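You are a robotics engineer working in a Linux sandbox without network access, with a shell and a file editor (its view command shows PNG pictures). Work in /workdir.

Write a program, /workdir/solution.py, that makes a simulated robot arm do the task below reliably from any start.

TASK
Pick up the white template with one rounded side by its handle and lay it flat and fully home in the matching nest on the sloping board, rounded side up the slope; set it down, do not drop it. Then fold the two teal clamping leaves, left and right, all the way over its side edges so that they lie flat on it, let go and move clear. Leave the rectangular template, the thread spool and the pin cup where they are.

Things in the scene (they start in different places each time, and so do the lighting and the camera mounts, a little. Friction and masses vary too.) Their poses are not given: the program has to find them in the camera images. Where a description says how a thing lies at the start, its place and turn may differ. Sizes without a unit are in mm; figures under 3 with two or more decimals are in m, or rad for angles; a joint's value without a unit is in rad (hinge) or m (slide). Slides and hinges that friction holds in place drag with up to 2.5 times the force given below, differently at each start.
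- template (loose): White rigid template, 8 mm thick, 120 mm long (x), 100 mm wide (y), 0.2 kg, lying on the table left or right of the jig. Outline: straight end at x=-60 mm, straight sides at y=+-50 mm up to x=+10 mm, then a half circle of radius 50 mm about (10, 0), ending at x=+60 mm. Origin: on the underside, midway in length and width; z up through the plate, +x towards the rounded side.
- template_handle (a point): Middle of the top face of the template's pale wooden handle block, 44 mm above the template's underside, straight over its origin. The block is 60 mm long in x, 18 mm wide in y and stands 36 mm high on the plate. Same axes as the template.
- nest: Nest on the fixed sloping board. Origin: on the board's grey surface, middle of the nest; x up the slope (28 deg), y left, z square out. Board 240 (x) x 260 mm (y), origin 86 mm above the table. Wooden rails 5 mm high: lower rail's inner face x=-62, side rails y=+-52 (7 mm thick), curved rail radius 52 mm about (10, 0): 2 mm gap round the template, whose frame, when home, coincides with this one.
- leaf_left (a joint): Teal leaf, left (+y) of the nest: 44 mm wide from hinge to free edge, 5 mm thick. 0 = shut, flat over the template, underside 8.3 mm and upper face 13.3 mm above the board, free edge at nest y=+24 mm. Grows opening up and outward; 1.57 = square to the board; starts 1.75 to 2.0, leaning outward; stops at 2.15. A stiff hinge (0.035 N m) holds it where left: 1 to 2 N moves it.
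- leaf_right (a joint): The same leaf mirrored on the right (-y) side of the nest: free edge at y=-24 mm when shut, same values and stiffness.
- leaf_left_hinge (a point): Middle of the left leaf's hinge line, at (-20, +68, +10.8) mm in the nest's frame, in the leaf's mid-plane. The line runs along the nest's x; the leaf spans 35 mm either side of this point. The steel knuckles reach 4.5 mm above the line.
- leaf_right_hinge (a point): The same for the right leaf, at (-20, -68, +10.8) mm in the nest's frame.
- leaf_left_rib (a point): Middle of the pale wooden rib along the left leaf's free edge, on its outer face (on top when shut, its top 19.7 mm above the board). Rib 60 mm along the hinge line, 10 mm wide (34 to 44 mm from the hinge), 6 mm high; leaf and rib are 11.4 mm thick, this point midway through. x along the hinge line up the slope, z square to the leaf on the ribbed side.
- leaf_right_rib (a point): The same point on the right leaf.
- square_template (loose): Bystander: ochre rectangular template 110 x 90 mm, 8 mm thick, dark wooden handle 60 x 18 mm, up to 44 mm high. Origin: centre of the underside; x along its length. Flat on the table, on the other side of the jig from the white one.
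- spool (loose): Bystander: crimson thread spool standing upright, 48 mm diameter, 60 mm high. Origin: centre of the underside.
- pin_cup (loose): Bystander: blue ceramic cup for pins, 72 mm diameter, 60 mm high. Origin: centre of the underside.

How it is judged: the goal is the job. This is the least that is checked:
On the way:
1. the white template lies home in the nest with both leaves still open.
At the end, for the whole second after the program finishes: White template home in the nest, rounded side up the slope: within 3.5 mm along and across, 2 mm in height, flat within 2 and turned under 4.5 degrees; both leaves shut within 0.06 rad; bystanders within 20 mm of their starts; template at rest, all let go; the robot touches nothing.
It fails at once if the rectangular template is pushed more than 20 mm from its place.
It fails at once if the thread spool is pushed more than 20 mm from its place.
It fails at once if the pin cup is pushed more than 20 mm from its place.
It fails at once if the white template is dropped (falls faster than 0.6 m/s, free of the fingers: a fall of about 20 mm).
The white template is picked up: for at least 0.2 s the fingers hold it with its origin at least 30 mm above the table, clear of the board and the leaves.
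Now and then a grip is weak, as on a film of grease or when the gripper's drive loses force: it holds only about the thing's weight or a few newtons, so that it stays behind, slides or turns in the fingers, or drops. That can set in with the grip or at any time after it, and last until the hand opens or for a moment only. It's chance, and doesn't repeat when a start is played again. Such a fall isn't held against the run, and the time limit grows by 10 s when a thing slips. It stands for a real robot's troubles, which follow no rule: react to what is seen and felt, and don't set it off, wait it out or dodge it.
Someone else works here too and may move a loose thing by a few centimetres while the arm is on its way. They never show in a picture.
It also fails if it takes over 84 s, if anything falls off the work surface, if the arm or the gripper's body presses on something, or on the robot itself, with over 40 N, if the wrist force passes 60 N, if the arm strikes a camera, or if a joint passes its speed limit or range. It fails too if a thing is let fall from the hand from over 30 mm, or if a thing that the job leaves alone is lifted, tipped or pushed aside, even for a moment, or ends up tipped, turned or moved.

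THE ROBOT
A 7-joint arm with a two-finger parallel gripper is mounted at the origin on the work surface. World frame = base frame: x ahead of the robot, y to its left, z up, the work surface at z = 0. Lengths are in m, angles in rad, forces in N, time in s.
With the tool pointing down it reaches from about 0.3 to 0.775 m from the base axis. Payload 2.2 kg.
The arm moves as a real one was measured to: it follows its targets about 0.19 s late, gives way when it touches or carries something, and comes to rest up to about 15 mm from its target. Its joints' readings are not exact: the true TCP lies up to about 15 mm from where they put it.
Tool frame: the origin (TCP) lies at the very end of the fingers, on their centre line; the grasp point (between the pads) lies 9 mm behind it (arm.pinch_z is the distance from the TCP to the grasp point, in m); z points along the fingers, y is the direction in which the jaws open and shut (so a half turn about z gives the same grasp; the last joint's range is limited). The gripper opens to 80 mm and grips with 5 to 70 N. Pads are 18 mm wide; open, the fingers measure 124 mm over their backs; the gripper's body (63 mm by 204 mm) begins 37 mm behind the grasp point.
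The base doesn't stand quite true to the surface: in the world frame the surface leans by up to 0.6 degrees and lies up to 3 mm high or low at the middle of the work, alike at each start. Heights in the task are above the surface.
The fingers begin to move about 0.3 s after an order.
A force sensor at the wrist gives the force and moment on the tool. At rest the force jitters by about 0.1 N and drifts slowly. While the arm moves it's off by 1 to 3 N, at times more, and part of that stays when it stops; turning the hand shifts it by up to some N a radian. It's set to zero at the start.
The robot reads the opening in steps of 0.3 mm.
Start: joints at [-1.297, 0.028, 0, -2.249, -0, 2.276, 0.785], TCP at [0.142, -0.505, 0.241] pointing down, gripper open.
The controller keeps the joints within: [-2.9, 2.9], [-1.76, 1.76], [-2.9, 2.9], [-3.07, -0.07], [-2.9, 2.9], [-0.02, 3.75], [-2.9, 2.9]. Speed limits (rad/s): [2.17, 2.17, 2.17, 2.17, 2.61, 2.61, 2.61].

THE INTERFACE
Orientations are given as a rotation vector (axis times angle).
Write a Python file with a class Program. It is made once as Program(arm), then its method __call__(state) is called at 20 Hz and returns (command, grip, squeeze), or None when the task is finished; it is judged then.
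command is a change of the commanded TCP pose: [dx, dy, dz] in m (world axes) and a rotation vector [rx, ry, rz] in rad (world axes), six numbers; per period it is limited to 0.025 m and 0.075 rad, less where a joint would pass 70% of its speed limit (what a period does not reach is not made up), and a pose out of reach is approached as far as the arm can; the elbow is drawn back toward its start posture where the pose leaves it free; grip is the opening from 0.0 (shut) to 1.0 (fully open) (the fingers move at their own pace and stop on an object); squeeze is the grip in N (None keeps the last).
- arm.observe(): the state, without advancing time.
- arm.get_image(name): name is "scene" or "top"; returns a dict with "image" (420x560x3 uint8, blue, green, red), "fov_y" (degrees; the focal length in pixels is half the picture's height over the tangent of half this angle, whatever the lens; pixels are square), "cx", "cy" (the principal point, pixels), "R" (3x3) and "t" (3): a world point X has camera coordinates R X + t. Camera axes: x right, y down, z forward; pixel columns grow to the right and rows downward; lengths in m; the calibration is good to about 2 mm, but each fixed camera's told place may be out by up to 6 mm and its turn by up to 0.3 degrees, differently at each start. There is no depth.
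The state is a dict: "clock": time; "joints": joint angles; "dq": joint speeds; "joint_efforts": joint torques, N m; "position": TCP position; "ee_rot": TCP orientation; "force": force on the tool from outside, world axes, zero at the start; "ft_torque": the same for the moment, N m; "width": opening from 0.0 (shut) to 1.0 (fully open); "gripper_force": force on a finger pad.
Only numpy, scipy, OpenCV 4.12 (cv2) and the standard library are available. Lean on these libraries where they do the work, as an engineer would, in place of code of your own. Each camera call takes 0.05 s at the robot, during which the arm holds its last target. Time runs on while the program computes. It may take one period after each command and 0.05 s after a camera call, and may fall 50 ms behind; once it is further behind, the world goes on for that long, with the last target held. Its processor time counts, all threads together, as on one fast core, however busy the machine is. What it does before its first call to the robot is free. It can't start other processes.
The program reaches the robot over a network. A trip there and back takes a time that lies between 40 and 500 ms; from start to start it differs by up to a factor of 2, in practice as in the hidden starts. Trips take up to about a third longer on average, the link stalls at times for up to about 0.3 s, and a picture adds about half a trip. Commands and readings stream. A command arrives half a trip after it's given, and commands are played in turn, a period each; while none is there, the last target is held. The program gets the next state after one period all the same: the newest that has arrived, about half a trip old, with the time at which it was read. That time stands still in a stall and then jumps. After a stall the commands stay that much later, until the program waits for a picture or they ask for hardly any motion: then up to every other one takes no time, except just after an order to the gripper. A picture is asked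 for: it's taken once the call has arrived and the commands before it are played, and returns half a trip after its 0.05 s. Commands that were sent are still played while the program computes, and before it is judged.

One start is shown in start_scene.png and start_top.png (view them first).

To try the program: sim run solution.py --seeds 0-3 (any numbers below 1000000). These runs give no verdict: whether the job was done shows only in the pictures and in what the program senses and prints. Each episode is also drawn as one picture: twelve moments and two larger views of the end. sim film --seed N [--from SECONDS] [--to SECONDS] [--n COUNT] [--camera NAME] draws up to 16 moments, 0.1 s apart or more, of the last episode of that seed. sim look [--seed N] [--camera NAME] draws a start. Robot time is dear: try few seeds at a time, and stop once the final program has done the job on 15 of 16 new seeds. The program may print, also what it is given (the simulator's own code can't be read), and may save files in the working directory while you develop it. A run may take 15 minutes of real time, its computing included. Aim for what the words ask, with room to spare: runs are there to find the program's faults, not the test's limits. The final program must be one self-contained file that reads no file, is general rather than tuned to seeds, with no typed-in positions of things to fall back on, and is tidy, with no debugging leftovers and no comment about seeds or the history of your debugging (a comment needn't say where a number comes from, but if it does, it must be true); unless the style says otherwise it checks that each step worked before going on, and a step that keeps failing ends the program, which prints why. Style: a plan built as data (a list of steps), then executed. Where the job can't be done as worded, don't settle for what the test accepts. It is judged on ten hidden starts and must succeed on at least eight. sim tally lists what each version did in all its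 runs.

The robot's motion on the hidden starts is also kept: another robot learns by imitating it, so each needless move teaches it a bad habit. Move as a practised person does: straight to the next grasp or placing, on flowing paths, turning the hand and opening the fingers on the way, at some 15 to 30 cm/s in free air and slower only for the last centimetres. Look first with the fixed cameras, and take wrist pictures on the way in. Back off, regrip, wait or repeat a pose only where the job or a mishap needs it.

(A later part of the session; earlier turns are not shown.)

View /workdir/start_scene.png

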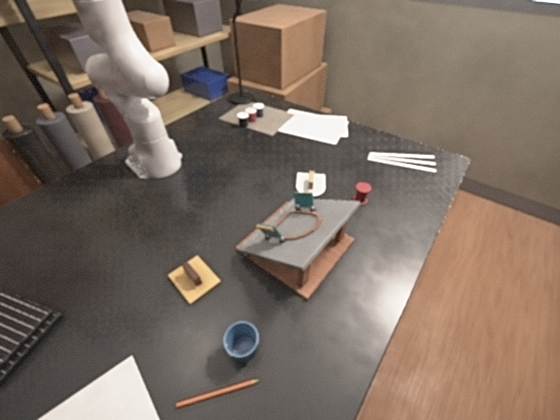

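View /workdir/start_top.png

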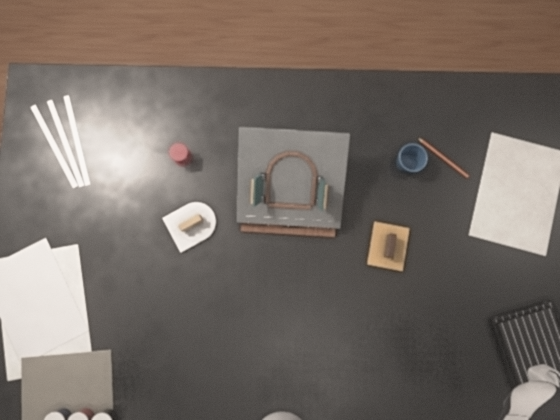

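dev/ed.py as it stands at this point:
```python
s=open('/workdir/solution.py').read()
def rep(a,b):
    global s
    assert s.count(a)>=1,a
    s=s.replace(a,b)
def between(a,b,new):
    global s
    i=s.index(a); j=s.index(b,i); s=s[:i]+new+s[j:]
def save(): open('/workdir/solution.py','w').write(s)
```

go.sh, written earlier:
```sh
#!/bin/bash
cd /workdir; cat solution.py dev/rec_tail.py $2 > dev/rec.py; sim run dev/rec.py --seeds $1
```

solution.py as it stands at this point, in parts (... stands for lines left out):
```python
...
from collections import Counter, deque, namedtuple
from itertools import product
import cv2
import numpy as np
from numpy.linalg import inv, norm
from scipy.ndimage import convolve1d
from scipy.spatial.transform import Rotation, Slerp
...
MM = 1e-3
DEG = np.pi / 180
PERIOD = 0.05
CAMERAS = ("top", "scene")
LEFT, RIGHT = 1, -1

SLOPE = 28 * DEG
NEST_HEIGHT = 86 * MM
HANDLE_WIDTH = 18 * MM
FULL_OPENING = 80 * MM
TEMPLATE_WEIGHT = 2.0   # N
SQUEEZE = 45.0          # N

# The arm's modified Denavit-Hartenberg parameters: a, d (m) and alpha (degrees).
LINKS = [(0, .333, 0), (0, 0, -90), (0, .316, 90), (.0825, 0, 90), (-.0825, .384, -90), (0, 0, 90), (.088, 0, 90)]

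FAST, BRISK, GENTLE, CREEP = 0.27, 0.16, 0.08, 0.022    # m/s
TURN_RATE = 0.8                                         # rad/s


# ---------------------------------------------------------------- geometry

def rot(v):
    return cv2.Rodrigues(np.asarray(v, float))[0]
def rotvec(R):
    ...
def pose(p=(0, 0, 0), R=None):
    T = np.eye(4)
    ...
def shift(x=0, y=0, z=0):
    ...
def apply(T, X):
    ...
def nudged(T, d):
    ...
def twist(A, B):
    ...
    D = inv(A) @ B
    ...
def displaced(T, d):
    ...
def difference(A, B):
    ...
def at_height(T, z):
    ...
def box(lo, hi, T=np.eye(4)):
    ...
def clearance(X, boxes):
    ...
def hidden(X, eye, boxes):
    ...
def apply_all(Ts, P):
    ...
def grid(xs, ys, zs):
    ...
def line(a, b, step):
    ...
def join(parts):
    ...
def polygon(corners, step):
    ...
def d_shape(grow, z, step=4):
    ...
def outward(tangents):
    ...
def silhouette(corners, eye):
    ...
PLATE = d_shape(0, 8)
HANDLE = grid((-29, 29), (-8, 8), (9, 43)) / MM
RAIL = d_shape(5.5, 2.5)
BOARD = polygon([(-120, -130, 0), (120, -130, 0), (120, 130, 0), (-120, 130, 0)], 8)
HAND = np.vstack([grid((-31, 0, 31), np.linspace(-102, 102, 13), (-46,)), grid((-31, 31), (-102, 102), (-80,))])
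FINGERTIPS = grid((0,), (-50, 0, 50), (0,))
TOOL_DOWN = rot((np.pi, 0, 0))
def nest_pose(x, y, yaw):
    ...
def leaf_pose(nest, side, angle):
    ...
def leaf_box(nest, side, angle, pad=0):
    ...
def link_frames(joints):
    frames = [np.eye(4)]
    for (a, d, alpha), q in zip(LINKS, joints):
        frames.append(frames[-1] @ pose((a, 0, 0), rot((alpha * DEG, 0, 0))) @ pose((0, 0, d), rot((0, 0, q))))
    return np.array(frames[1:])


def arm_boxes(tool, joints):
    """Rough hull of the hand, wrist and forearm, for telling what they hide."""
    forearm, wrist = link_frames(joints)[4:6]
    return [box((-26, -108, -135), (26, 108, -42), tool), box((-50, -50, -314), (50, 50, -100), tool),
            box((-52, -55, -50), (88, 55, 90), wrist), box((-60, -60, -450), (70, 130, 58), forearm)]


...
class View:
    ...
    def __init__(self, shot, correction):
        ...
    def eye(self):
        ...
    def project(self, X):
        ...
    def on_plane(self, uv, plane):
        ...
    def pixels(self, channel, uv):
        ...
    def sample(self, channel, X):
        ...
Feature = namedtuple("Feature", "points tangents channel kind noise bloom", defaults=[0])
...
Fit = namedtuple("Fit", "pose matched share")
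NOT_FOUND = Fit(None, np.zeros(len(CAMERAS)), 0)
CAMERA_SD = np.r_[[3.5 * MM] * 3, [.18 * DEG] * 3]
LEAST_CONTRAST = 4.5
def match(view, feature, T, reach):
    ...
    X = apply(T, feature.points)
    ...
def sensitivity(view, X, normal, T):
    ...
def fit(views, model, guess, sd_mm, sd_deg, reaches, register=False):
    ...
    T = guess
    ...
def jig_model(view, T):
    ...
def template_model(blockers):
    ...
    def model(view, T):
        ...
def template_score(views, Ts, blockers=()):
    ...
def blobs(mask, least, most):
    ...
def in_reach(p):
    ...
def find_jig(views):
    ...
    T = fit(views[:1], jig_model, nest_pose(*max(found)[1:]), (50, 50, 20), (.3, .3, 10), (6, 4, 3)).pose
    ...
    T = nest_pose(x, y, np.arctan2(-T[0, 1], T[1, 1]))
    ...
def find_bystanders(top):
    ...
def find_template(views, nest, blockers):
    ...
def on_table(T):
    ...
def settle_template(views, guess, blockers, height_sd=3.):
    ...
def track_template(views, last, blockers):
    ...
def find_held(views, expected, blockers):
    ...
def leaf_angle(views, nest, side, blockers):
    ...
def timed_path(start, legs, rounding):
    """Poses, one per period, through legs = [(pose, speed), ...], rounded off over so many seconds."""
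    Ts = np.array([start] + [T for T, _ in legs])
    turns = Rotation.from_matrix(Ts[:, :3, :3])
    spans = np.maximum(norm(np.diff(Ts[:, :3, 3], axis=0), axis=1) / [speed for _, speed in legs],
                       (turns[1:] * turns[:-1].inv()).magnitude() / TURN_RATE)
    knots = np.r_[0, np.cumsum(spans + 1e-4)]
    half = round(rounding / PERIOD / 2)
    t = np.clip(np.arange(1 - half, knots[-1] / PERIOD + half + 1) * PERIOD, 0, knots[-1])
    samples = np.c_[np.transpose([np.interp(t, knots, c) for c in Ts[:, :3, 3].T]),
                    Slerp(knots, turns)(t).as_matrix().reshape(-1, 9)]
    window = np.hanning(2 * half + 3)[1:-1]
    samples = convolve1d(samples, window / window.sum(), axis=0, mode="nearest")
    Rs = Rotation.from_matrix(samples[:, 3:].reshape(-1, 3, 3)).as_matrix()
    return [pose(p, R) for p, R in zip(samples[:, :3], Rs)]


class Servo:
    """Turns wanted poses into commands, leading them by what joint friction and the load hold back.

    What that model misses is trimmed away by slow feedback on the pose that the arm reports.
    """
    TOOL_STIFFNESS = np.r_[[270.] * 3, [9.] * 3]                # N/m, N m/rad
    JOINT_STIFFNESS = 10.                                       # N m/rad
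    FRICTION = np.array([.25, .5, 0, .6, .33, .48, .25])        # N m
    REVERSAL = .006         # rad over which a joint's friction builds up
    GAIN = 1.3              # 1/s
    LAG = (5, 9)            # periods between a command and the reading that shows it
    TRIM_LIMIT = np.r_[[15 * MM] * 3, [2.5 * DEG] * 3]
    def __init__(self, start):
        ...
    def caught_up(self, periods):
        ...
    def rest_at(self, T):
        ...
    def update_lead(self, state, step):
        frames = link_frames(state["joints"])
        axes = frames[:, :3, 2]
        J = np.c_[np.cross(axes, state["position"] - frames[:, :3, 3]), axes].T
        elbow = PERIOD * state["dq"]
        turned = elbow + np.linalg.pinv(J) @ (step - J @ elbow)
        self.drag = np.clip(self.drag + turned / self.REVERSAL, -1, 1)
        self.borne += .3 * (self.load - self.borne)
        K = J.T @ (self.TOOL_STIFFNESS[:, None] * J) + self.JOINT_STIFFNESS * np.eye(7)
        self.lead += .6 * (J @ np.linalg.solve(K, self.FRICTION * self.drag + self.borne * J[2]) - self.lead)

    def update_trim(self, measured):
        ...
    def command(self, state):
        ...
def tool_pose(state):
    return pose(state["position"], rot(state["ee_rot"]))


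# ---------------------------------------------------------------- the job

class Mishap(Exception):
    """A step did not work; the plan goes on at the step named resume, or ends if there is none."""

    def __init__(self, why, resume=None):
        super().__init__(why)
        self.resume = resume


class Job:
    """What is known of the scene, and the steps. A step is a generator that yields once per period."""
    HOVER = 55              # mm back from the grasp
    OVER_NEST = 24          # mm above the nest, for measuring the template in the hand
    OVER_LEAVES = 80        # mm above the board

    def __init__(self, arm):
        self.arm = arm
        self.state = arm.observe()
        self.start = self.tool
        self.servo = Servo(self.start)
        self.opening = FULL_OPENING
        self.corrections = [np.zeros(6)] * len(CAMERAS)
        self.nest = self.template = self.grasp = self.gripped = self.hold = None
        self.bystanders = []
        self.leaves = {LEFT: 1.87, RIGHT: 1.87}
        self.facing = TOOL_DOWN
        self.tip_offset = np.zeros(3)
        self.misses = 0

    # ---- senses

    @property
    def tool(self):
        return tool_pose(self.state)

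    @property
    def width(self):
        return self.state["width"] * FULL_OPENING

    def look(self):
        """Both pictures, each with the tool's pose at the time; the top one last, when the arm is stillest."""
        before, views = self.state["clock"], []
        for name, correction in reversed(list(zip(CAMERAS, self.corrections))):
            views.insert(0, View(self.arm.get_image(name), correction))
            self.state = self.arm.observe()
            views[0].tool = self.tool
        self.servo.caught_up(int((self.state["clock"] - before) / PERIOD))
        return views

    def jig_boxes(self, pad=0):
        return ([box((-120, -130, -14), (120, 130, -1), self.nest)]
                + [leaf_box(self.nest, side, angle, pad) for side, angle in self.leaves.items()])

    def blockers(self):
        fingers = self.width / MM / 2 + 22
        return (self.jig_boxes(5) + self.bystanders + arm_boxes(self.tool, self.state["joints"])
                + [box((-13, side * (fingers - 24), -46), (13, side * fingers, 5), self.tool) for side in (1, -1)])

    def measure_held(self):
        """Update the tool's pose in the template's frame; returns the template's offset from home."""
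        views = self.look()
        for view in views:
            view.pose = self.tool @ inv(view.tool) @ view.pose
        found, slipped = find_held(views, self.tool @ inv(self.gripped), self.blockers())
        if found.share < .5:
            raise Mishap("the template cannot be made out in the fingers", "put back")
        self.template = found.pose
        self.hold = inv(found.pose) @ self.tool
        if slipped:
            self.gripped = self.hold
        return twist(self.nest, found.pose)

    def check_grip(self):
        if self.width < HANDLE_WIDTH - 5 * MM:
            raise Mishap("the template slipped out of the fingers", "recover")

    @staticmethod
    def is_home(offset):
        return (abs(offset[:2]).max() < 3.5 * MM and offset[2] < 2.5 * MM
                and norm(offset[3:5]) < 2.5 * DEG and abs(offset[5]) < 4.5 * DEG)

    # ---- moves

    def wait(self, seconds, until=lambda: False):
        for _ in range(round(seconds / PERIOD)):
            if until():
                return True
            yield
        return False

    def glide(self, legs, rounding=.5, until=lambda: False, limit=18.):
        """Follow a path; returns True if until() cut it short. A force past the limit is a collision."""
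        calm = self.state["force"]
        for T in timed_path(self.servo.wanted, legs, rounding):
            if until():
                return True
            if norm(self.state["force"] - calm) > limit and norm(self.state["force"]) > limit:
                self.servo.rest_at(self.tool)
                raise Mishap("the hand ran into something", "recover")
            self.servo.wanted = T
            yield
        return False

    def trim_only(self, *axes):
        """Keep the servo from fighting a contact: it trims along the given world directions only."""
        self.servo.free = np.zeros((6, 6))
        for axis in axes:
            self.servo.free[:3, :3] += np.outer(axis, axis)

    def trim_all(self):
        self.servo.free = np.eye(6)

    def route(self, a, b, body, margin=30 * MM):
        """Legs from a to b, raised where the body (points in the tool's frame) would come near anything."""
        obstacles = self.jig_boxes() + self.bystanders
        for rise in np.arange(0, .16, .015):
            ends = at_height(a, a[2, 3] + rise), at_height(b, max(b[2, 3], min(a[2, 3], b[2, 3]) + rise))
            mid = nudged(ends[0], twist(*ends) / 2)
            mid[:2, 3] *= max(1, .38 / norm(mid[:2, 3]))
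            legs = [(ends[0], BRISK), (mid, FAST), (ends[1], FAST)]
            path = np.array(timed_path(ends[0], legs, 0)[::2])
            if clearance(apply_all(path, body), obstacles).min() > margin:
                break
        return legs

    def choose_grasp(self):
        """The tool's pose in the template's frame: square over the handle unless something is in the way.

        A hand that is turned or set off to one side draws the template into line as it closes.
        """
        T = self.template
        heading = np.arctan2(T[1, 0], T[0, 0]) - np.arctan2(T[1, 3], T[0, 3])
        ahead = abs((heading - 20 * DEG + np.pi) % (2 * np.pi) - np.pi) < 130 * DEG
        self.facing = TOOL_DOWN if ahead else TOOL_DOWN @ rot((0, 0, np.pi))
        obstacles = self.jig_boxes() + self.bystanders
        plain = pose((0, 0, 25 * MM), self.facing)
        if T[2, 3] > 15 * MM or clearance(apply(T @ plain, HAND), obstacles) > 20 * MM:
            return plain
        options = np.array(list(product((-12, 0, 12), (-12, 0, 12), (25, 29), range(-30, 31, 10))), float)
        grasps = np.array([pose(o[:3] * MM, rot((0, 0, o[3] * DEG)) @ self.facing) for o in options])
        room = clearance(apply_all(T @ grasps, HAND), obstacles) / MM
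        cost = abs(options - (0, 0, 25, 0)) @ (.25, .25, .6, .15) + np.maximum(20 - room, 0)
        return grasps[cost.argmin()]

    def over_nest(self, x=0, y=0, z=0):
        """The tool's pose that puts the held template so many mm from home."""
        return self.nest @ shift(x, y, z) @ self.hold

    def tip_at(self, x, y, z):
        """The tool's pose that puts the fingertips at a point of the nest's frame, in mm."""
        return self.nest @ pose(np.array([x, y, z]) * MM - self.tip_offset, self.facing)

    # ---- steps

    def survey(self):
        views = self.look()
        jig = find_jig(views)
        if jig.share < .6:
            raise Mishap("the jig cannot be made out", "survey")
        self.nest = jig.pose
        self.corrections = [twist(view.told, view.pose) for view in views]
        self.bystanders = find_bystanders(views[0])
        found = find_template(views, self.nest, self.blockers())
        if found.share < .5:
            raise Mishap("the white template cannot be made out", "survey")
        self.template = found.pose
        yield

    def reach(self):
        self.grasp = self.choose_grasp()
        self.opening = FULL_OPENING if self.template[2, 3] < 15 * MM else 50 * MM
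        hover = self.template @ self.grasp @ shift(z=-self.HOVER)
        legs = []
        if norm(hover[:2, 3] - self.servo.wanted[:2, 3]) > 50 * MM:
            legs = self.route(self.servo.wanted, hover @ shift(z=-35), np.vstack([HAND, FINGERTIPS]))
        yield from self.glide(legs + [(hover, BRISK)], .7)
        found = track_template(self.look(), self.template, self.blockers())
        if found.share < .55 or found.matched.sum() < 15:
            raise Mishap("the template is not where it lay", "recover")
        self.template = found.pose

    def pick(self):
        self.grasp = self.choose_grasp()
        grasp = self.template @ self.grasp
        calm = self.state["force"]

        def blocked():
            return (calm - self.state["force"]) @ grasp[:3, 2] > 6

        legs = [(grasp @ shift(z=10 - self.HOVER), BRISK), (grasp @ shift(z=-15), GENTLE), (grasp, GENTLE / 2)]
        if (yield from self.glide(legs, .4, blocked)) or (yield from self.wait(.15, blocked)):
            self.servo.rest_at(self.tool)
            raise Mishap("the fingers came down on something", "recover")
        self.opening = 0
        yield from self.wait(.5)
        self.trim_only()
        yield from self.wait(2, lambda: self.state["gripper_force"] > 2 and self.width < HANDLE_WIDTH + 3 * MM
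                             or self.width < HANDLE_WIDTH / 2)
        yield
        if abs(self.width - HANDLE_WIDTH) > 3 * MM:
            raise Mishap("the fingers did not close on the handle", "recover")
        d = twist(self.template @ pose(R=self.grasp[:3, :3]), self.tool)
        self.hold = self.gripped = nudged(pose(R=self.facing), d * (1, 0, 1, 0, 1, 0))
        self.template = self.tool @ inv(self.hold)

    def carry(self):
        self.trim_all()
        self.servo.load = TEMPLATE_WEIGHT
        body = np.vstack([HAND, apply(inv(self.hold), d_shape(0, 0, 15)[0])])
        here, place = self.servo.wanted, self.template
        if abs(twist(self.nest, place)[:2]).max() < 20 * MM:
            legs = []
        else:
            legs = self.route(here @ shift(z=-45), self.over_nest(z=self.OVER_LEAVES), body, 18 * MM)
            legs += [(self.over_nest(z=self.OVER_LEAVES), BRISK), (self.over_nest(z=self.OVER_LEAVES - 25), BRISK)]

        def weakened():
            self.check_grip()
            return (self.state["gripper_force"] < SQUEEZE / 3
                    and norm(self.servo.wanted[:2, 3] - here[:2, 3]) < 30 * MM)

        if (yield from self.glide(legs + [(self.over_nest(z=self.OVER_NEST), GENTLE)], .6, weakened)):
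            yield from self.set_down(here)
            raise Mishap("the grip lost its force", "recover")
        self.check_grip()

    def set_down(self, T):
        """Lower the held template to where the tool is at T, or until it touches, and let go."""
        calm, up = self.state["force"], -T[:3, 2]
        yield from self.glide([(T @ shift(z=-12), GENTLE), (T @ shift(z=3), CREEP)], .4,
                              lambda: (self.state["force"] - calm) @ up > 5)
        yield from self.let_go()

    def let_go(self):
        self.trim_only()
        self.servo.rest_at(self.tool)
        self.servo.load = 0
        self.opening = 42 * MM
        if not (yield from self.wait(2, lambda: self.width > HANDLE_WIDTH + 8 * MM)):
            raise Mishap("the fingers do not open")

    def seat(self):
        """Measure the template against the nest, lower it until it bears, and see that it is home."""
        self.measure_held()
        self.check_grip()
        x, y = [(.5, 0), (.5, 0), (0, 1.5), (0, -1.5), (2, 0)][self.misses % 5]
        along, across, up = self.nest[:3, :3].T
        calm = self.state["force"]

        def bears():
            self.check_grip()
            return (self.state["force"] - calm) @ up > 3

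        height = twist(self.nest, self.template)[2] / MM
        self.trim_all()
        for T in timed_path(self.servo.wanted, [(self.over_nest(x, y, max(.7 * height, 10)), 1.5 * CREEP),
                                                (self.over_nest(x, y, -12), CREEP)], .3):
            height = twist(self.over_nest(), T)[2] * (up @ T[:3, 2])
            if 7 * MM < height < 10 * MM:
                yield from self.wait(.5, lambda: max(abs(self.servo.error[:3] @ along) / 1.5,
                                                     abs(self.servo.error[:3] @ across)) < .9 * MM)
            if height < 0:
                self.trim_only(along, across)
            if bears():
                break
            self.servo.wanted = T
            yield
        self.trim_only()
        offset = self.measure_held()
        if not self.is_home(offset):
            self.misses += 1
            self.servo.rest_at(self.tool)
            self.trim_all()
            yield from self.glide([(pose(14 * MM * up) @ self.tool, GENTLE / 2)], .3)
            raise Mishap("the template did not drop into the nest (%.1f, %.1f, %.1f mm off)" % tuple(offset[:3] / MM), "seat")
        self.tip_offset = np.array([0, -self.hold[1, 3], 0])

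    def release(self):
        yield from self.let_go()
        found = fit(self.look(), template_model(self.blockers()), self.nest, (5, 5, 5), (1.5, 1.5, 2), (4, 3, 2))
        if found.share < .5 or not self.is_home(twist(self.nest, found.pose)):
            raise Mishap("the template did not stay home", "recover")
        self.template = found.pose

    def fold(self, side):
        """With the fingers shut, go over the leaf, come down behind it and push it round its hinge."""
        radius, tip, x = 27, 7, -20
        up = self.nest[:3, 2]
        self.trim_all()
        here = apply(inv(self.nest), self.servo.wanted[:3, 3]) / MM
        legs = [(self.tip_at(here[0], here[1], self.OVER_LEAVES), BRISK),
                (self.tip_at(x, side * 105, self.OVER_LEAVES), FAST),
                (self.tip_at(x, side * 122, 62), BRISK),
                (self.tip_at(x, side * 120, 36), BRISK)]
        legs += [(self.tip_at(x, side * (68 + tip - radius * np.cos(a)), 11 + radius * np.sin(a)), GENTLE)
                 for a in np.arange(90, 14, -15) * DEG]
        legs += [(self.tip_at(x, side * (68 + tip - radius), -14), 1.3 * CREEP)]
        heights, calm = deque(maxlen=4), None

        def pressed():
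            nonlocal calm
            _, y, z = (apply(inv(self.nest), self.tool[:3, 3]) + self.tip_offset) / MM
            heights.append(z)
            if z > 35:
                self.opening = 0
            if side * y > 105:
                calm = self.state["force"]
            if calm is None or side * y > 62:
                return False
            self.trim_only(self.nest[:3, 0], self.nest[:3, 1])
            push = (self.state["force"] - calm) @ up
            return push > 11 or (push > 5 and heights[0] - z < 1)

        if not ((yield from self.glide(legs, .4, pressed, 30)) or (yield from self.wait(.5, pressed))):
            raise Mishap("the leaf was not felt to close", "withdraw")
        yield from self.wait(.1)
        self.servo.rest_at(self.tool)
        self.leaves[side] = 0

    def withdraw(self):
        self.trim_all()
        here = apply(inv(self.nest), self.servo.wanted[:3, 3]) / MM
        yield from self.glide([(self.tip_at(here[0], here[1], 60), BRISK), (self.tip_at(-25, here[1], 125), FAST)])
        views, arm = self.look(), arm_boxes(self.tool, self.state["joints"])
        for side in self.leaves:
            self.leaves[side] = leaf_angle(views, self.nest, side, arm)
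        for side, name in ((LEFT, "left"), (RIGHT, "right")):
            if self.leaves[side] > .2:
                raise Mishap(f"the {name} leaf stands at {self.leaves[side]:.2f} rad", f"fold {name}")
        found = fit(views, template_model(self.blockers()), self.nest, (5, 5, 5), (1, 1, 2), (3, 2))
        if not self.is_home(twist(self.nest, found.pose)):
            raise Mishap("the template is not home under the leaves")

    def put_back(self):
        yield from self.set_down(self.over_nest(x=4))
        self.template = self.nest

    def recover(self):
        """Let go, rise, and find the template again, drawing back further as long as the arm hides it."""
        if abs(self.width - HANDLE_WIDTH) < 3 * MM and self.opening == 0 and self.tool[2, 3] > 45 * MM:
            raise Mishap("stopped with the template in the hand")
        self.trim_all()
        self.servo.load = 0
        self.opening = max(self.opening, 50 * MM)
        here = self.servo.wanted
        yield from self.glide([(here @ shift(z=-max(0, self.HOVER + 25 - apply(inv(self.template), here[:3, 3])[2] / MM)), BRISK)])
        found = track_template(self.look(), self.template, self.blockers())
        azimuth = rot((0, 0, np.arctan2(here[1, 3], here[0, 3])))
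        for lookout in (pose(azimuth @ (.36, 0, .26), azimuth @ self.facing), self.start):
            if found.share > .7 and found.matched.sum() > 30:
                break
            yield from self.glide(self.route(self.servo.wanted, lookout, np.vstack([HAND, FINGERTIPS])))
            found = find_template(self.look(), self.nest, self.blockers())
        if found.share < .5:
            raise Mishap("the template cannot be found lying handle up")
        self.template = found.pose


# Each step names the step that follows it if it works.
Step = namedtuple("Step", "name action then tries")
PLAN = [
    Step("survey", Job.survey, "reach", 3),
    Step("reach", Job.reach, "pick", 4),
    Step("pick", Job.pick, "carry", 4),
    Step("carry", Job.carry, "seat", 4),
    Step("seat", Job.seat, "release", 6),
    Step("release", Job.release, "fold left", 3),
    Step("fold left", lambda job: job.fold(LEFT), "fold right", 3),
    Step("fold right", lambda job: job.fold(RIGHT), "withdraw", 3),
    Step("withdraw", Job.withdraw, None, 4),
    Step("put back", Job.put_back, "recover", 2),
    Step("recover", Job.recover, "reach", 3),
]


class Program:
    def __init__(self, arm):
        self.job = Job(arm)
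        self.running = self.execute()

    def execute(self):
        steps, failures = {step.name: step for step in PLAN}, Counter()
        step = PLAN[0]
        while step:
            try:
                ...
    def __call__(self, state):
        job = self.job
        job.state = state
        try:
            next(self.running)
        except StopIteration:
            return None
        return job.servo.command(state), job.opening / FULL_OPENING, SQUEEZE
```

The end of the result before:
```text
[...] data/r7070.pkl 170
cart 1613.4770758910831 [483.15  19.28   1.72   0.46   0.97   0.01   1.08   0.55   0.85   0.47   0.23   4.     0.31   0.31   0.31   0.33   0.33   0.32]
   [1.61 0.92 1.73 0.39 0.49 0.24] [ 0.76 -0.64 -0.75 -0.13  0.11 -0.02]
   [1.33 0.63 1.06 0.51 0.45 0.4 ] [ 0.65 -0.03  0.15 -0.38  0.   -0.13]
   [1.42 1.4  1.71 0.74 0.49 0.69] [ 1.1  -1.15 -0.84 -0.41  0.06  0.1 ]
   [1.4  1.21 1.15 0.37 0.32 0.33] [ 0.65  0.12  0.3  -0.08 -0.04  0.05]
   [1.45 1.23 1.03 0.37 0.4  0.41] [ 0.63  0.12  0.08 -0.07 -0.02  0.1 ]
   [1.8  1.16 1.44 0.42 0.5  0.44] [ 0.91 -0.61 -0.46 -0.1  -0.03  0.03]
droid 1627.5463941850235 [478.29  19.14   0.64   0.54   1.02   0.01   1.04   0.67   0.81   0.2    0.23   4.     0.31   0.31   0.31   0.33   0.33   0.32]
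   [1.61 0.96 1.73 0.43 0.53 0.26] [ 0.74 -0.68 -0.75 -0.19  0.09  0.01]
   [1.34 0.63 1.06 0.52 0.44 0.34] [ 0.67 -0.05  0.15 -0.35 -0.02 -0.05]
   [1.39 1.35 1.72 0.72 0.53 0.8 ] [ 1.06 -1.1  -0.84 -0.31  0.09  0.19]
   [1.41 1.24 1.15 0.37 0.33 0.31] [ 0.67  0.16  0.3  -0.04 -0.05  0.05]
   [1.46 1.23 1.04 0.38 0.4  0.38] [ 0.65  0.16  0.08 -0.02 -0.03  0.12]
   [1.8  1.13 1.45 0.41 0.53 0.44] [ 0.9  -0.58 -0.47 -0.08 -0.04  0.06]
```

```bash
cd /workdir; python3 - <<'E'
import sys; sys.path.insert(0,'dev')
from ed import *
rep("TURN_RATE = 0.8                                         # rad/s","TURN_RATE = 0.8                                         # rad/s, of the hand\nJOINT_RATE = 0.9                                        # rad/s, at which a path is slowed down")
rep('''def arm_boxes''','''def jacobian(state):
    frames = link_frames(state["joints"])
    axes = frames[:, :3, 2]
    return np.c_[np.cross(axes, state["position"] - frames[:, :3, 3]), axes].T


def azimuth(T):
    return np.arctan2(T[1, 3], T[0, 3])


def wrist_turn(T):
    """Turn of a frame's x axis about the vertical, counted from the middle of the last joint's range."""
    return (np.arctan2(T[1, 0], T[0, 0]) - azimuth(T) - np.pi / 4 + np.pi) % (2 * np.pi) - np.pi


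def arm_boxes''')
between('''        frames = link_frames(state["joints"])
        axes''','''        elbow = PERIOD''','''        J = jacobian(state)
''')
rep("np.array([.25, .5, 0, .6, .33, .48, .25])        #","np.array([.22, .46, 0, .55, .28, .44, .22])      #")
between("    def glide(","    def trim_only",'''    def glide(self, legs, rounding=.5, until=lambda: False, pace=lambda: 1., limit=18.):
        """Follow a path; returns True if until() cut it short. A force past the limit is a collision."""
        path = [self.servo.wanted] + timed_path(self.servo.wanted, legs, rounding)
        calm, at, rate = self.state["force"], 0., 1.
        while at < len(path) - 1:
            if until():
                return True
            if min(norm(self.state["force"] - calm), norm(self.state["force"])) > limit:
                self.servo.rest_at(self.tool)
                raise Mishap("the hand ran into something", "recover")
            i = int(at)
            joint_step = np.linalg.pinv(jacobian(self.state)) @ difference(path[i], path[i + 1])
            rate += .5 * (min(pace(), JOINT_RATE * PERIOD / (abs(joint_step).max() + 1e-9)) - rate)
            at = min(at + rate, len(path) - 1)
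            i = min(int(at), len(path) - 2)
            self.servo.wanted = displaced(path[i], (at - i) * difference(path[i], path[i + 1]))
            yield
        return False

''')
between("    def route(","    def choose_grasp",'''    def route(self, a, b, body, margin=30 * MM):
        """Legs from a to b, raised where the body (points in the tool's frame) would come near anything."""
        obstacles = self.jig_boxes() + self.bystanders
        turn = np.r_[np.zeros(5), wrist_turn(b) + azimuth(b) - wrist_turn(a) - azimuth(a)]
        for rise in np.arange(0, .16, .015):
            first, last = at_height(a, a[2, 3] + rise), at_height(b, max(b[2, 3], min(a[2, 3], b[2, 3]) + rise))
            mid = displaced(displaced(first, difference(first, displaced(last, -turn)) / 2), turn / 2)
            mid[:2, 3] *= max(1, .38 / norm(mid[:2, 3]))
            legs = [(first, BRISK), (mid, FAST), (last, FAST)]
            path = np.array(timed_path(first, legs, 0)[::2])
            if clearance(apply_all(path, body), obstacles).min() > margin:
                break
        return legs

''')
between("        heading = np.arctan2(T[1, 0]","        obstacles = self.jig_boxes() + self.bystanders\n        plain",'''        self.facing = TOOL_DOWN if abs(wrist_turn(T)) < 157 * DEG else TOOL_DOWN @ rot((0, 0, np.pi))
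''')
rep("if T[2, 3] > 15 * MM or clearance","if not on_table(T) or clearance")
between("    def tip_at","    # ---- steps",'''    def tip_at(self, x, y, z):
        """The tool's pose that puts the fingertips at a point of the nest's frame, in mm.

        The hand swings with the base, which keeps the joints slow close to the wrist's singularity.
        """
        T = self.nest @ pose(np.array([x, y, z]) * MM - self.tip_offset, self.facing)
        return displaced(T, np.r_[np.zeros(5), azimuth(T) - azimuth(self.nest)])

    def tip(self, T):
        """Where a tool pose puts the fingertips, in mm in the nest's frame."""
        return (apply(inv(self.nest), T[:3, 3]) + self.tip_offset) / MM

''')
rep("FULL_OPENING if self.template[2, 3] < 15 * MM else","FULL_OPENING if on_table(self.template) else")
rep("self.opening = FULL_OPENING\n        self.corr","self.opening, self.squeeze = FULL_OPENING, SQUEEZE\n        self.corr")
rep("job.opening / FULL_OPENING, SQUEEZE","job.opening / FULL_OPENING, job.squeeze")
between("    def pick(self):","# Each step names",'''    def descend(self):
        self.grasp = self.choose_grasp()
        grasp = self.template @ self.grasp
        calm = self.state["force"]

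        def blocked():
            if norm(self.servo.wanted[:3, 3] - grasp[:3, 3]) < 2 * MM:
                self.opening = 0
            return (calm - self.state["force"]) @ grasp[:3, 2] > 6

        self.squeeze = SQUEEZE
        legs = [(grasp @ shift(z=10 - self.HOVER), BRISK), (grasp @ shift(z=-15), GENTLE), (grasp, GENTLE / 2)]
        if (yield from self.glide(legs, .4, blocked)) or (yield from self.wait(.3, blocked)):
            self.servo.rest_at(self.tool)
            raise Mishap("the fingers came down on something", "recover")

    def grip(self):
        self.opening = 0
        self.trim_only()
        yield from self.wait(2.5, lambda: self.width < HANDLE_WIDTH + 3 * MM)
        yield from self.wait(.5, lambda: self.state["gripper_force"] > SQUEEZE / 2)
        if abs(self.width - HANDLE_WIDTH) > 3 * MM:
            raise Mishap("the fingers did not close on the handle", "recover")
        if self.state["gripper_force"] < SQUEEZE / 2:
            raise Mishap("the grip has no force", "regrip")
        d = twist(self.template @ pose(R=self.grasp[:3, :3]), self.tool)
        self.hold = self.gripped = nudged(pose(R=self.facing), d * (1, 0, 1, 0, 1, 0))
        self.template = self.tool @ inv(self.hold)
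        self.misses = 0

    def carry(self):
        self.trim_all()
        self.servo.load = TEMPLATE_WEIGHT
        here, legs = self.servo.wanted, []
        if norm(twist(self.nest, self.template)[:2]) > 12 * MM:
            body = np.vstack([HAND, apply(inv(self.hold), d_shape(0, 0, 15)[0])])
            legs = self.route(here @ shift(z=-45), self.over_nest(z=self.OVER_LEAVES), body, 20 * MM)
            legs += [(self.over_nest(z=self.OVER_LEAVES - 25), BRISK)]
        elif twist(self.nest, self.template)[2] < 15 * MM:
            legs = [(here @ shift(z=-15), GENTLE)]

        def weakened():
            self.check_grip()
            return self.state["gripper_force"] < SQUEEZE / 3 and norm(twist(here, self.servo.wanted)[:2]) < 40 * MM

        if (yield from self.glide(legs + [(self.over_nest(z=self.OVER_NEST), GENTLE)], .6, weakened)):
            yield from self.set_down(here)
            raise Mishap("the grip lost its force", "recover")

    def seat(self):
        """Measure the template against the nest, lower it until it bears, and see that it is home."""
        self.measure_held()
        along, across, up = self.nest[:3, :3].T
        swing = rotvec(self.facing.T @ self.hold[:3, :3])
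        swung = norm(swing) > 8 * DEG
        if swung:   # It has turned about the pads: a light grip lets the board turn it back.
            self.hold = self.gripped = self.hold @ shift(z=-9) @ pose(R=rot(-swing)) @ shift(z=9)
        calm = self.state["force"]

        def height():
            return (self.servo.wanted[:3, 3] - self.over_nest()[:3, 3]) @ up / MM

        def bears():
            self.check_grip()
            push = (self.state["force"] - calm) @ up
            if swung and push > 1.5:
                self.squeeze = LIGHT_SQUEEZE
            if height() < -1:
                self.trim_only(along, across)
            return push > (6 if swung else 3)

        def pace():
            astray = norm([self.servo.error[:3] @ along / 1.5, self.servo.error[:3] @ across]) / MM
            return np.clip(1.9 - 1.2 * astray, .25, 1) if 4 < height() < 14 else 1

        x, y = self.AIMS[self.misses % len(self.AIMS)]
        self.trim_all()
        legs = [(self.over_nest(x, y, max(height() - 7, 10)), 1.5 * CREEP), (self.over_nest(x, y, -12), CREEP)]
        yield from self.glide(legs, .3, bears, pace)
        self.trim_only()
        self.servo.rest_at(self.tool)
        yield
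        offset = self.measure_held()
        if self.is_home(offset):
            self.tip_offset = np.array([0, -self.hold[1, 3], 0])
            return
        self.misses += 1
        why = "the template did not drop into the nest: it is %.1f, %.1f, %.1f mm off" % tuple(offset[:3] / MM)
        if swung and self.misses > 1:
            raise Mishap(why, "put down")
        self.squeeze = SQUEEZE
        self.trim_all()
        yield from self.glide([(displaced(self.tool, np.r_[(.022 - offset[2]) * up, 0, 0, 0]), GENTLE / 2)], .3)
        raise Mishap(why, "seat")

    def release(self):
        yield from self.let_go()
        found = fit(self.look(), template_model(self.blockers()), self.nest, (5, 5, 5), (1.5, 1.5, 2), (4, 3, 2))
        self.template = found.pose
        if found.share < .5 or not self.is_home(twist(self.nest, found.pose)):
            raise Mishap("the template did not stay home", "recover")

    def fold(self, side):
        """With the fingers shut, go over the leaf, come down behind it and push it round its hinge."""
        if self.leaves[side] < .2:
            return
        x, hinge_y, hinge_z = -20, 68, 11
        radius, behind = 27, 7      # where the finger's leading corner pushes, and the TCP's distance from it
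        self.trim_all()
        here = self.tip(self.servo.wanted)
        legs = [(self.tip_at(here[0], here[1], self.OVER_LEAVES), BRISK),
                (self.tip_at(x, side * 108, self.OVER_LEAVES), .8 * FAST),
                (self.tip_at(x, side * 123, 62), BRISK),
                (self.tip_at(x, side * 122, 31), .8 * BRISK)]
        legs += [(self.tip_at(x, side * (hinge_y + behind - radius * np.cos(a)), hinge_z + radius * np.sin(a)), speed)
                 for a, speed in zip(np.arange(90, 29, -15) * DEG, np.linspace(GENTLE, GENTLE / 2, 5))]
        legs += [(self.tip_at(x, side * (hinge_y + behind - radius), z), CREEP) for z in (14, -14)]
        heights, calm = deque(maxlen=4), None

        def pressed():
            nonlocal calm
            _, y, z = self.tip(self.tool)
            heights.append(z)
            if z > 35:
                self.opening = 0
            if side * y > 110:
                calm = self.state["force"]
            if calm is None or side * y > 58:
                return False
            self.trim_only(*self.nest[:3, :2].T)
            push = (self.state["force"] - calm) @ self.nest[:3, 2]
            return push > 9 or (push > 5 and heights[0] - z < 1)

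        try:
            felt = (yield from self.glide(legs, .4, pressed)) or (yield from self.wait(.5, pressed))
        except Mishap as mishap:
            raise Mishap(str(mishap), "withdraw")
        self.servo.rest_at(self.tool)
        if not felt:
            raise Mishap("the leaf was not felt to shut", "withdraw")
        self.leaves[side] = 0

    def withdraw(self):
        """Move clear and see that the leaves are shut on a template that is home."""
        self.trim_all()
        _, y, _ = here = self.tip(self.servo.wanted)
        yield from self.glide([(self.tip_at(here[0], y, 60), BRISK), (self.tip_at(-25, y, 120), BRISK)])
        views, arm = self.look(), arm_boxes(self.tool, self.state["joints"])
        for side in self.leaves:
            self.leaves[side] = leaf_angle(views, self.nest, side, arm)
        for side, name in ((LEFT, "left"), (RIGHT, "right")):
            if self.leaves[side] >= .2:
                raise Mishap(f"the {name} leaf stands at {self.leaves[side]:.2f} rad", f"fold {name}")
        found = fit(views, template_model(self.blockers()), self.nest, (5, 5, 5), (1, 1, 2), (3, 2))
        if not self.is_home(twist(self.nest, found.pose)):
            raise Mishap("the template is not home under the leaves")

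    # ---- steps after a mishap

    def put_down(self):
        """Leave the template on the nest, a little up the slope so that the lower rail catches it."""
        yield from self.set_down(self.over_nest(x=4))
        self.template = self.nest

    def recover(self):
        """Let go, rise, and find the template again, drawing back further as long as the arm hides it."""
        if self.servo.load and abs(self.width - HANDLE_WIDTH) < 3 * MM:
            raise Mishap("the template is still in the hand and cannot be put down safely")
        self.trim_all()
        self.servo.load = 0
        self.opening = max(self.opening, 50 * MM)
        here = self.servo.wanted
        x, y, z = self.tip(here)
        rise = 95 - z if max(abs(x), abs(y)) < 160 else 80 - here[2, 3] / MM
        if self.width > HANDLE_WIDTH - 3 * MM:
            yield from self.wait(1, lambda: self.width > HANDLE_WIDTH + 8 * MM)
        yield from self.glide([(here @ shift(z=-max(rise, 0)), BRISK)])
        found = NOT_FOUND
        if norm(twist(self.template, here)[:2]) < 70 * MM:
            found = track_template(self.look(), self.template, self.blockers())
        swing = rot((0, 0, azimuth(here)))
        for lookout in (pose(swing @ (.35, 0, .27), swing @ TOOL_DOWN), self.start):
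            if found.share > .65 and found.matched.sum() > 30:
                break
            yield from self.glide(self.route(self.servo.wanted, lookout, np.vstack([HAND, FINGERTIPS])))
            found = find_template(self.look(), self.nest, self.blockers())
        if found.share < .5:
            raise Mishap("the template cannot be found lying handle up")
        self.template = found.pose


''')
rep('''    # ---- steps

    def survey''','''    def set_down(self, T):
        """Lower the held template to where the tool is at T, or until it touches, and let go."""
        calm, up = self.state["force"], -T[:3, 2]
        high = (self.servo.wanted[:3, 3] - T[:3, 3]) @ up > 12 * MM
        legs = [(T @ shift(z=-12), GENTLE)] * high + [(T @ shift(z=4), CREEP)]
        yield from self.glide(legs, .4, lambda: (self.state["force"] - calm) @ up > 5)
        yield from self.wait(.3, lambda: (self.state["force"] - calm) @ up > 5)
        yield from self.let_go()

    def let_go(self):
        self.trim_only()
        self.servo.rest_at(self.tool)
        self.servo.load = 0
        self.opening, self.squeeze = 42 * MM, SQUEEZE
        if not (yield from self.wait(2, lambda: self.width > HANDLE_WIDTH + 3 * MM)):
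            raise Mishap("the fingers do not open")

    # ---- steps

    def survey''')
rep("[(T @ shift(z=-12), GENTLE)] * high +","([(T @ shift(z=-12), GENTLE)] if high else []) +")
rep('''        views = self.look()
        for view in views:
            view.pose = self.tool''','''        views = self.look()
        self.check_grip()
        for view in views:
            view.pose = self.tool''')
rep('"put back")','"put down")')
rep('''    OVER_LEAVES = 80        # mm above the board
''','''    OVER_LEAVES = 80        # mm above the board
    AIMS = [(.5, 0), (.5, 0), (0, 1.5), (0, -1.5), (2, 0)]      # mm from home, try by try
''')
rep("SQUEEZE = 45.0          # N","SQUEEZE = 45.0          # N\nLIGHT_SQUEEZE = 8.0     # N")
between("PLAN = [","class Program",'''PLAN = [
    Step("survey", Job.survey, "reach", 3),
    Step("reach", Job.reach, "descend", 3),
    Step("descend", Job.descend, "grip", 3),
    Step("grip", Job.grip, "carry", 4),
    Step("carry", Job.carry, "seat", 4),
    Step("seat", Job.seat, "release", 7),
    Step("release", Job.release, "fold left", 3),
    Step("fold left", lambda job: job.fold(LEFT), "fold right", 3),
    Step("fold right", lambda job: job.fold(RIGHT), "withdraw", 3),
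    Step("withdraw", Job.withdraw, None, 4),
    # Reached only after a mishap.
    Step("regrip", Job.let_go, "grip", 1),
    Step("put down", Job.put_down, "recover", 2),
    Step("recover", Job.recover, "reach", 2),
]


''')
save()
E
python3 - <<'E'
s=open('/workdir/dev/rec_tail.py').read()
s=s.replace("        _pk.dump","""        N=j.nest
        for nm in('reach','descend','grip','carry','seat','fold left','fold right'):
            L=[l for l in s.log if l[0]==nm]
            if L: print('   ',nm,'%.1f-%.1f'%(L[0][1]['clock'],L[-1][1]['clock']),'Fmax %.0f'%max(norm(l[1]['force']) for l in L),'dq %.2f'%max(abs(l[1]['dq']).max() for l in L),('tip %s'%j.tip(tool_pose(L[-1][1])).round(1)) if 'fold' in nm else '',end=';')
        print()
        _pk.dump""")
open('/workdir/dev/rec_tail.py','w').write(s)
E
python3 dev/off.py >/dev/null && dev/go.sh 0-3
```

```text
seed 0: ran (38.48 s, 0.1 s of it while the program computed)
  peaks (forces smoothed over 0.04 s; joint_speed as a share of its limit): {'wrist_N': 23.15, 'joint_speed': 0.43}
  printed:
       0.0 None/find_jig [ 0.  0. -0. -0.  0.  0.] n=[151. 103.] 1.00
       0.0 None/settle_template [488.2 388.5   8.5   0.1   0.1  39.8] n=[137.  85.] 0.86
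       5.1 reach/settle_template [490.8 388.4   8.6   0.2   0.1  36.7] n=[ 0. 85.] 0.77
       10.6 carry/find_held [ 0.8 -1.9 19.4 -0.6  0.2  0.4] n=[49. 56.] 0.82
       12.4 seat/find_held [-0.1  1.2 -0.3  0.4 -0.2 -0.7] n=[48. 62.] 0.89
    13.8 s, release: the template did not stay home
       13.4 release/release [-3.7  0.4 -0.2 -1.1  0.3  0. ] n=[44. 67.] 0.93
       14.8 recover/settle_template [-3.1  1.1  1.   0.6 -0.  -1.5] n=[66. 93.] 0.95
       16.1 reach/settle_template [-2.9  0.8  1.4  0.5 -0.1 -0.9] n=[69. 90.] 0.93
       19.2 carry/find_held [ 1.8  1.4 26.8  0.1  0.3 -0.6] n=[51. 67.] 0.83
       21.6 seat/find_held [-0.5  0.1 -0.2  0.2 -0.2  0.2] n=[48. 64.] 0.92
       22.6 release/release [-3.3 -0.1  0.3 -0.1  0.4  0.1] n=[46. 59.] 0.91
    32.3 s, withdraw: the right leaf stands at 0.32 rad
    Done: the template is home and both leaves are shut.
       36.6 withdraw/withdraw [-3.4  0.2  0.2  0.1  0.3  0. ] n=[67. 45.] 0.78
    id 4906 leaves {1: 0.2, -1: -0.0} grasp [ 0.  0. 25.] hold [ 1.9  0.2 24.4]
        reach 0.5-16.0 Fmax 3 dq 0.77 ;    descend 5.1-18.0 Fmax 3 dq 0.25 ;    grip 7.0-18.3 Fmax 2 dq 0.07 ;    carry 7.6-19.2 Fmax 3 dq 0.57 ;    seat 10.6-21.6 Fmax 19 dq 0.24 ;    fold left 22.6-26.6 Fmax 9 dq 0.44 tip [-20.6  49.4  15.2];    fold right 26.6-35.4 Fmax 15 dq 0.87 tip [-20.5 -49.7  15.4];
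seed 1: ran (19.62 s, 0.49 s of it while the program computed)
  peaks (forces smoothed over 0.04 s; joint_speed as a share of its limit): {'wrist_N': 1.32, 'joint_speed': 0.39}
  printed:
       0.0 None/find_jig [ 0.  0.  0.  0. -0.  0.] n=[151.  85.] 0.98
       0.0 None/settle_template [523.5 294.    2.9   0.    0.  -15.4] n=[134.   6.] 0.91
    5.2 s, reach: the template is not where it lay
       4.9 reach/settle_template [524.  297.9   2.9   0.    0.  -16.2] n=[0. 6.] 0.35
       4.9 reach/settle_template [525.  299.8  10.5  -2.8  -6.6 -15.8] n=[ 0. 15.] 0.68
       4.9 reach/settle_template [530.6 292.2   2.9   0.    0.   18. ] n=[0. 8.] 0.67
       4.9 reach/settle_template [525.6 305.8  10.6 -10.1 -10.7  18.7] n=[ 0. 15.] 0.65
       5.8 recover/settle_template [524.  298.8   2.9   0.    0.  -15.6] n=[0. 5.] 0.31
       5.8 recover/settle_template [525.1 299.5   9.9  -2.7  -5.8 -16.1] n=[ 0. 14.] 0.64
       5.8 recover/settle_template [530.4 293.    2.9   0.    0.   19.6] n=[0. 7.] 0.54
       5.8 recover/settle_template [525.8 305.7  10.3 -10.  -10.2  18.6] n=[ 0. 15.] 0.65
       8.5 recover/settle_template [523.5 294.    2.7   0.    0.1 -15.4] n=[134.   5.] 0.90
    11.8 s, reach: the template is not where it lay
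       11.5 reach/settle_template [522.7 293.7   2.7   0.    0.1 -16. ] n=[3. 6.] 0.47
       11.5 reach/settle_template [525.1 299.6   9.8  -2.7  -5.7 -16.1] n=[ 0. 14.] 0.64
       11.5 reach/settle_template [528.9 292.2   2.7   0.    0.1  18.1] n=[3. 6.] 0.60
       11.5 reach/settle_template [525.8 305.6   9.9 -10.3  -9.5  18.4] n=[ 0. 13.] 0.57
       12.4 recover/settle_template [523.1 293.4   2.7   0.    0.1 -13.7] n=[6. 5.] 0.50
       12.4 recover/settle_template [527.3 294.5  13.1  -2.3  -5.4 -16.5] n=[ 3. 15.] 0.75
       12.4 recover/settle_template [523.9 289.    2.7   0.    0.1  17.8] n=[5. 3.] 0.44
       12.4 recover/settle_template [525.5 305.4   9.7  -9.7  -9.8  18.5] n=[ 0. 12.] 0.52
       14.9 recover/settle_template [523.5 293.9   2.7   0.    0.1 -15.4] n=[134.   5.] 0.90
    18.2 s, reach: the template is not where it lay
    Giving up at 'reach': the template is not where it lay
       17.8 reach/settle_template [523.  293.6   2.7   0.    0.1 -14.7] n=[8. 5.] 0.54
       17.8 reach/settle_template [526.6 294.7  11.7  -2.5  -4.5 -18.3] n=[ 6. 14.] 0.74
       17.8 reach/settle_template [529.7 292.8   2.7   0.    0.1  18. ] n=[2. 7.] 0.60
       17.8 reach/settle_template [526.1 306.1  10.4 -10.3 -10.3  18.8] n=[ 0. 14.] 0.61
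    id 6905 leaves {1: 1.87, -1: 1.87} grasp [-12.   0.  25.] hold None
        reach 0.4-17.8 Fmax 2 dq 0.92 ;
seed 2: ran (26.81 s, 0.06 s of it while the program computed)
  peaks (forces smoothed over 0.04 s; joint_speed as a share of its limit): {'wrist_N': 15.25, 'joint_speed': 0.7}; upsets: ['template was moved 19 mm at 3.9 s']
  printed:
       0.0 None/find_jig [0. 0. 0. 0. 0. 0.] n=[151. 103.] 0.98
       0.0 None/settle_template [528.8 314.9   4.9   0.1   0.  -44.8] n=[138. 111.] 0.93
       4.7 reach/settle_template [546.5 305.5   4.9   0.2   0.1 -45.2] n=[  0. 114.] 0.88
       10.6 carry/find_held [ 6.7  3.1 19.8  0.   0.  -0.1] n=[55. 69.] 0.79
       12.5 seat/find_held [-2.8 -0.2  5.9  0.  -0.3  0.2] n=[54. 67.] 0.81
    13.5 s, seat: the template did not drop into the nest: it is -2.8, -0.2, 5.9 mm off
       13.5 seat/find_held [ 0.   1.4 23.6 -0.1 -0.   0. ] n=[55. 63.] 0.74
       15.4 seat/find_held [-3.  -0.8 -1.2  0.  -0.6  0.1] n=[54. 63.] 0.81
       16.2 release/release [-3.4 -1.2 -2.  -1.3 -1.   1.3] n=[56. 53.] 0.73
    Done: the template is home and both leaves are shut.
       25.0 withdraw/withdraw [-3.4 -0.8 -1.  -0.4  0.  -0.1] n=[41. 44.] 0.63
    id 4368 leaves {1: -0.1, -1: 0.02} grasp [ 0.  0. 25.] hold [-0.7 -1.9 28.1]
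        reach 0.4-4.7 Fmax 2 dq 0.77 ;    descend 4.7-6.6 Fmax 1 dq 0.18 ;    grip 6.7-7.2 Fmax 0 dq 0.07 ;    carry 7.2-10.5 Fmax 4 dq 1.01 ;    seat 10.6-15.3 Fmax 6 dq 0.32 ;    fold left 16.2-20.0 Fmax 7 dq 1.14 tip [-19.3  50.8  15.6];    fold right 20.1-23.8 Fmax 16 dq 1.01 tip [-19.8 -48.9  16.5];
seed 3: ran (44.7 s, 0.07 s of it while the program computed)
  peaks (forces smoothed over 0.04 s; joint_speed as a share of its limit): {'wrist_N': 3.84, 'joint_speed': 0.72}; upsets: ['template was moved 25 mm at 3.4 s']
  printed:
       0.0 None/find_jig [-0. -0.  0. -0. -0. -0.] n=[151.  94.] 0.98
       0.0 None/settle_template [526.8 284.    3.5   0.1   0.  -29.7] n=[138.  67.] 0.85
       4.7 reach/settle_template [515.1 305.1   3.6   0.2   0.  -30.5] n=[ 0. 78.] 0.75
       11.1 carry/find_held [ 0.7  5.3 61.6 -1.4  1.1 -0.1] n=[42. 65.] 0.70
       11.1 carry/find_held [ 1.8  5.5 60.8 -1.1  3.4  0.2] n=[56. 66.] 0.79
       14.7 seat/find_held [ 4.9  9.3 32.5  0.5 -1.2  0.5] n=[37. 57.] 0.60
       14.7 seat/find_held [ 6.3  9.6 31.7  1.   0.6  0.3] n=[54. 63.] 0.72
    15.7 s, seat: the template did not drop into the nest: it is 4.9, 9.3, 32.5 mm off
       15.7 seat/find_held [ 8.4 20.6 51.6  0.6 -1.7  0. ] n=[29. 64.] 0.62
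       15.7 seat/find_held [11.1 21.  50.2  1.3  1.7 -0.1] n=[58. 69.] 0.77
       19.4 seat/find_held [ 6.8  8.6 31.8 -0.1 -1.  -0.2] n=[58. 66.] 0.77
    20.4 s, seat: the template did not drop into the nest: it is 6.8, 8.6, 31.8 mm off
       20.4 seat/find_held [ 8.6 17.6 50.1 -0.5 -1.3 -0.1] n=[38. 73.] 0.70
       20.4 seat/find_held [ 9.8 17.7 49.3 -0.1  0.4 -0.1] n=[59. 73.] 0.81
       24.0 seat/find_held [ 7.1  9.6 27.8  0.1 -0.1 -0.1] n=[49. 64.] 0.74
    24.9 s, seat: the template did not drop into the nest: it is 7.1, 9.6, 27.8 mm off
       24.9 seat/find_held [11.5 20.3 43.3 -0.1 -0.1 -0.8] n=[35. 75.] 0.70
       24.9 seat/find_held [13.5 20.3 42.8 -0.5  2.  -0.3] n=[57. 78.] 0.84
       28.6 seat/find_held [ 6.4  9.7 28.1  0.4 -0.9 -1.1] n=[29. 51.] 0.52
       28.6 seat/find_held [ 9.5 10.  27.   0.2  2.3 -1. ] n=[57. 63.] 0.74
    29.6 s, seat: the template did not drop into the nest: it is 9.5, 10.0, 27.0 mm off
       29.6 seat/find_held [14.8 20.7 39.7  0.5  1.3 -1.4] n=[58. 79.] 0.81
       33.3 seat/find_held [ 7.   9.3 27.6 -0.3 -0.4 -0.6] n=[53. 60.] 0.73
    34.3 s, seat: the template did not drop into the nest: it is 7.0, 9.3, 27.6 mm off
       34.3 seat/find_held [11.4 20.  36.5 -0.4 -1.3 -0.8] n=[58. 71.] 0.79
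       38.1 seat/find_held [ 5.   7.5 23.7 -0.1  0.9 -0.8] n=[38. 55.] 0.61
       38.1 seat/find_held [ 6.4  7.8 22.7 -0.3  3.9 -0.8] n=[59. 61.] 0.77
    39.0 s, seat: the template did not drop into the nest: it is 6.4, 7.8, 22.7 mm off
       39.0 seat/find_held [13.2 17.2 33.6  0.2  3.4 -0.9] n=[58. 71.] 0.79
    43.3 s, seat: the template did not drop into the nest: it is 1.1, 10.0, 22.5 mm off
    Giving up at 'seat': the template did not drop into the nest: it is 1.1, 10.0, 22.5 mm off
       42.8 seat/find_held [-5.7  9.6 24.3  0.  -1.2 -0.8] n=[17. 39.] 0.41
       42.8 seat/find_held [ 1.1 10.  22.5  0.4  4.8 -0.8] n=[54. 62.] 0.77
    id 0009 leaves {1: 1.87, -1: 1.87} grasp [ 0.  0. 25.] hold [ 4.6  4.3 25.3]
        reach 0.4-4.6 Fmax 2 dq 0.73 ;    descend 4.7-6.7 Fmax 1 dq 0.30 ;    grip 6.8-7.2 Fmax 1 dq 0.07 ;    carry 7.3-11.1 Fmax 5 dq 1.57 ;    seat 11.1-42.8 Fmax 4 dq 1.48 ;
seed 0 drawn, picture: /workdir/pics/film_24_0.png
seed 1 drawn, picture: /workdir/pics/film_24_1.png
seed 2 drawn, picture: /workdir/pics/film_24_2.png
seed 3 drawn, picture: /workdir/pics/film_24_3.png
4 run
```

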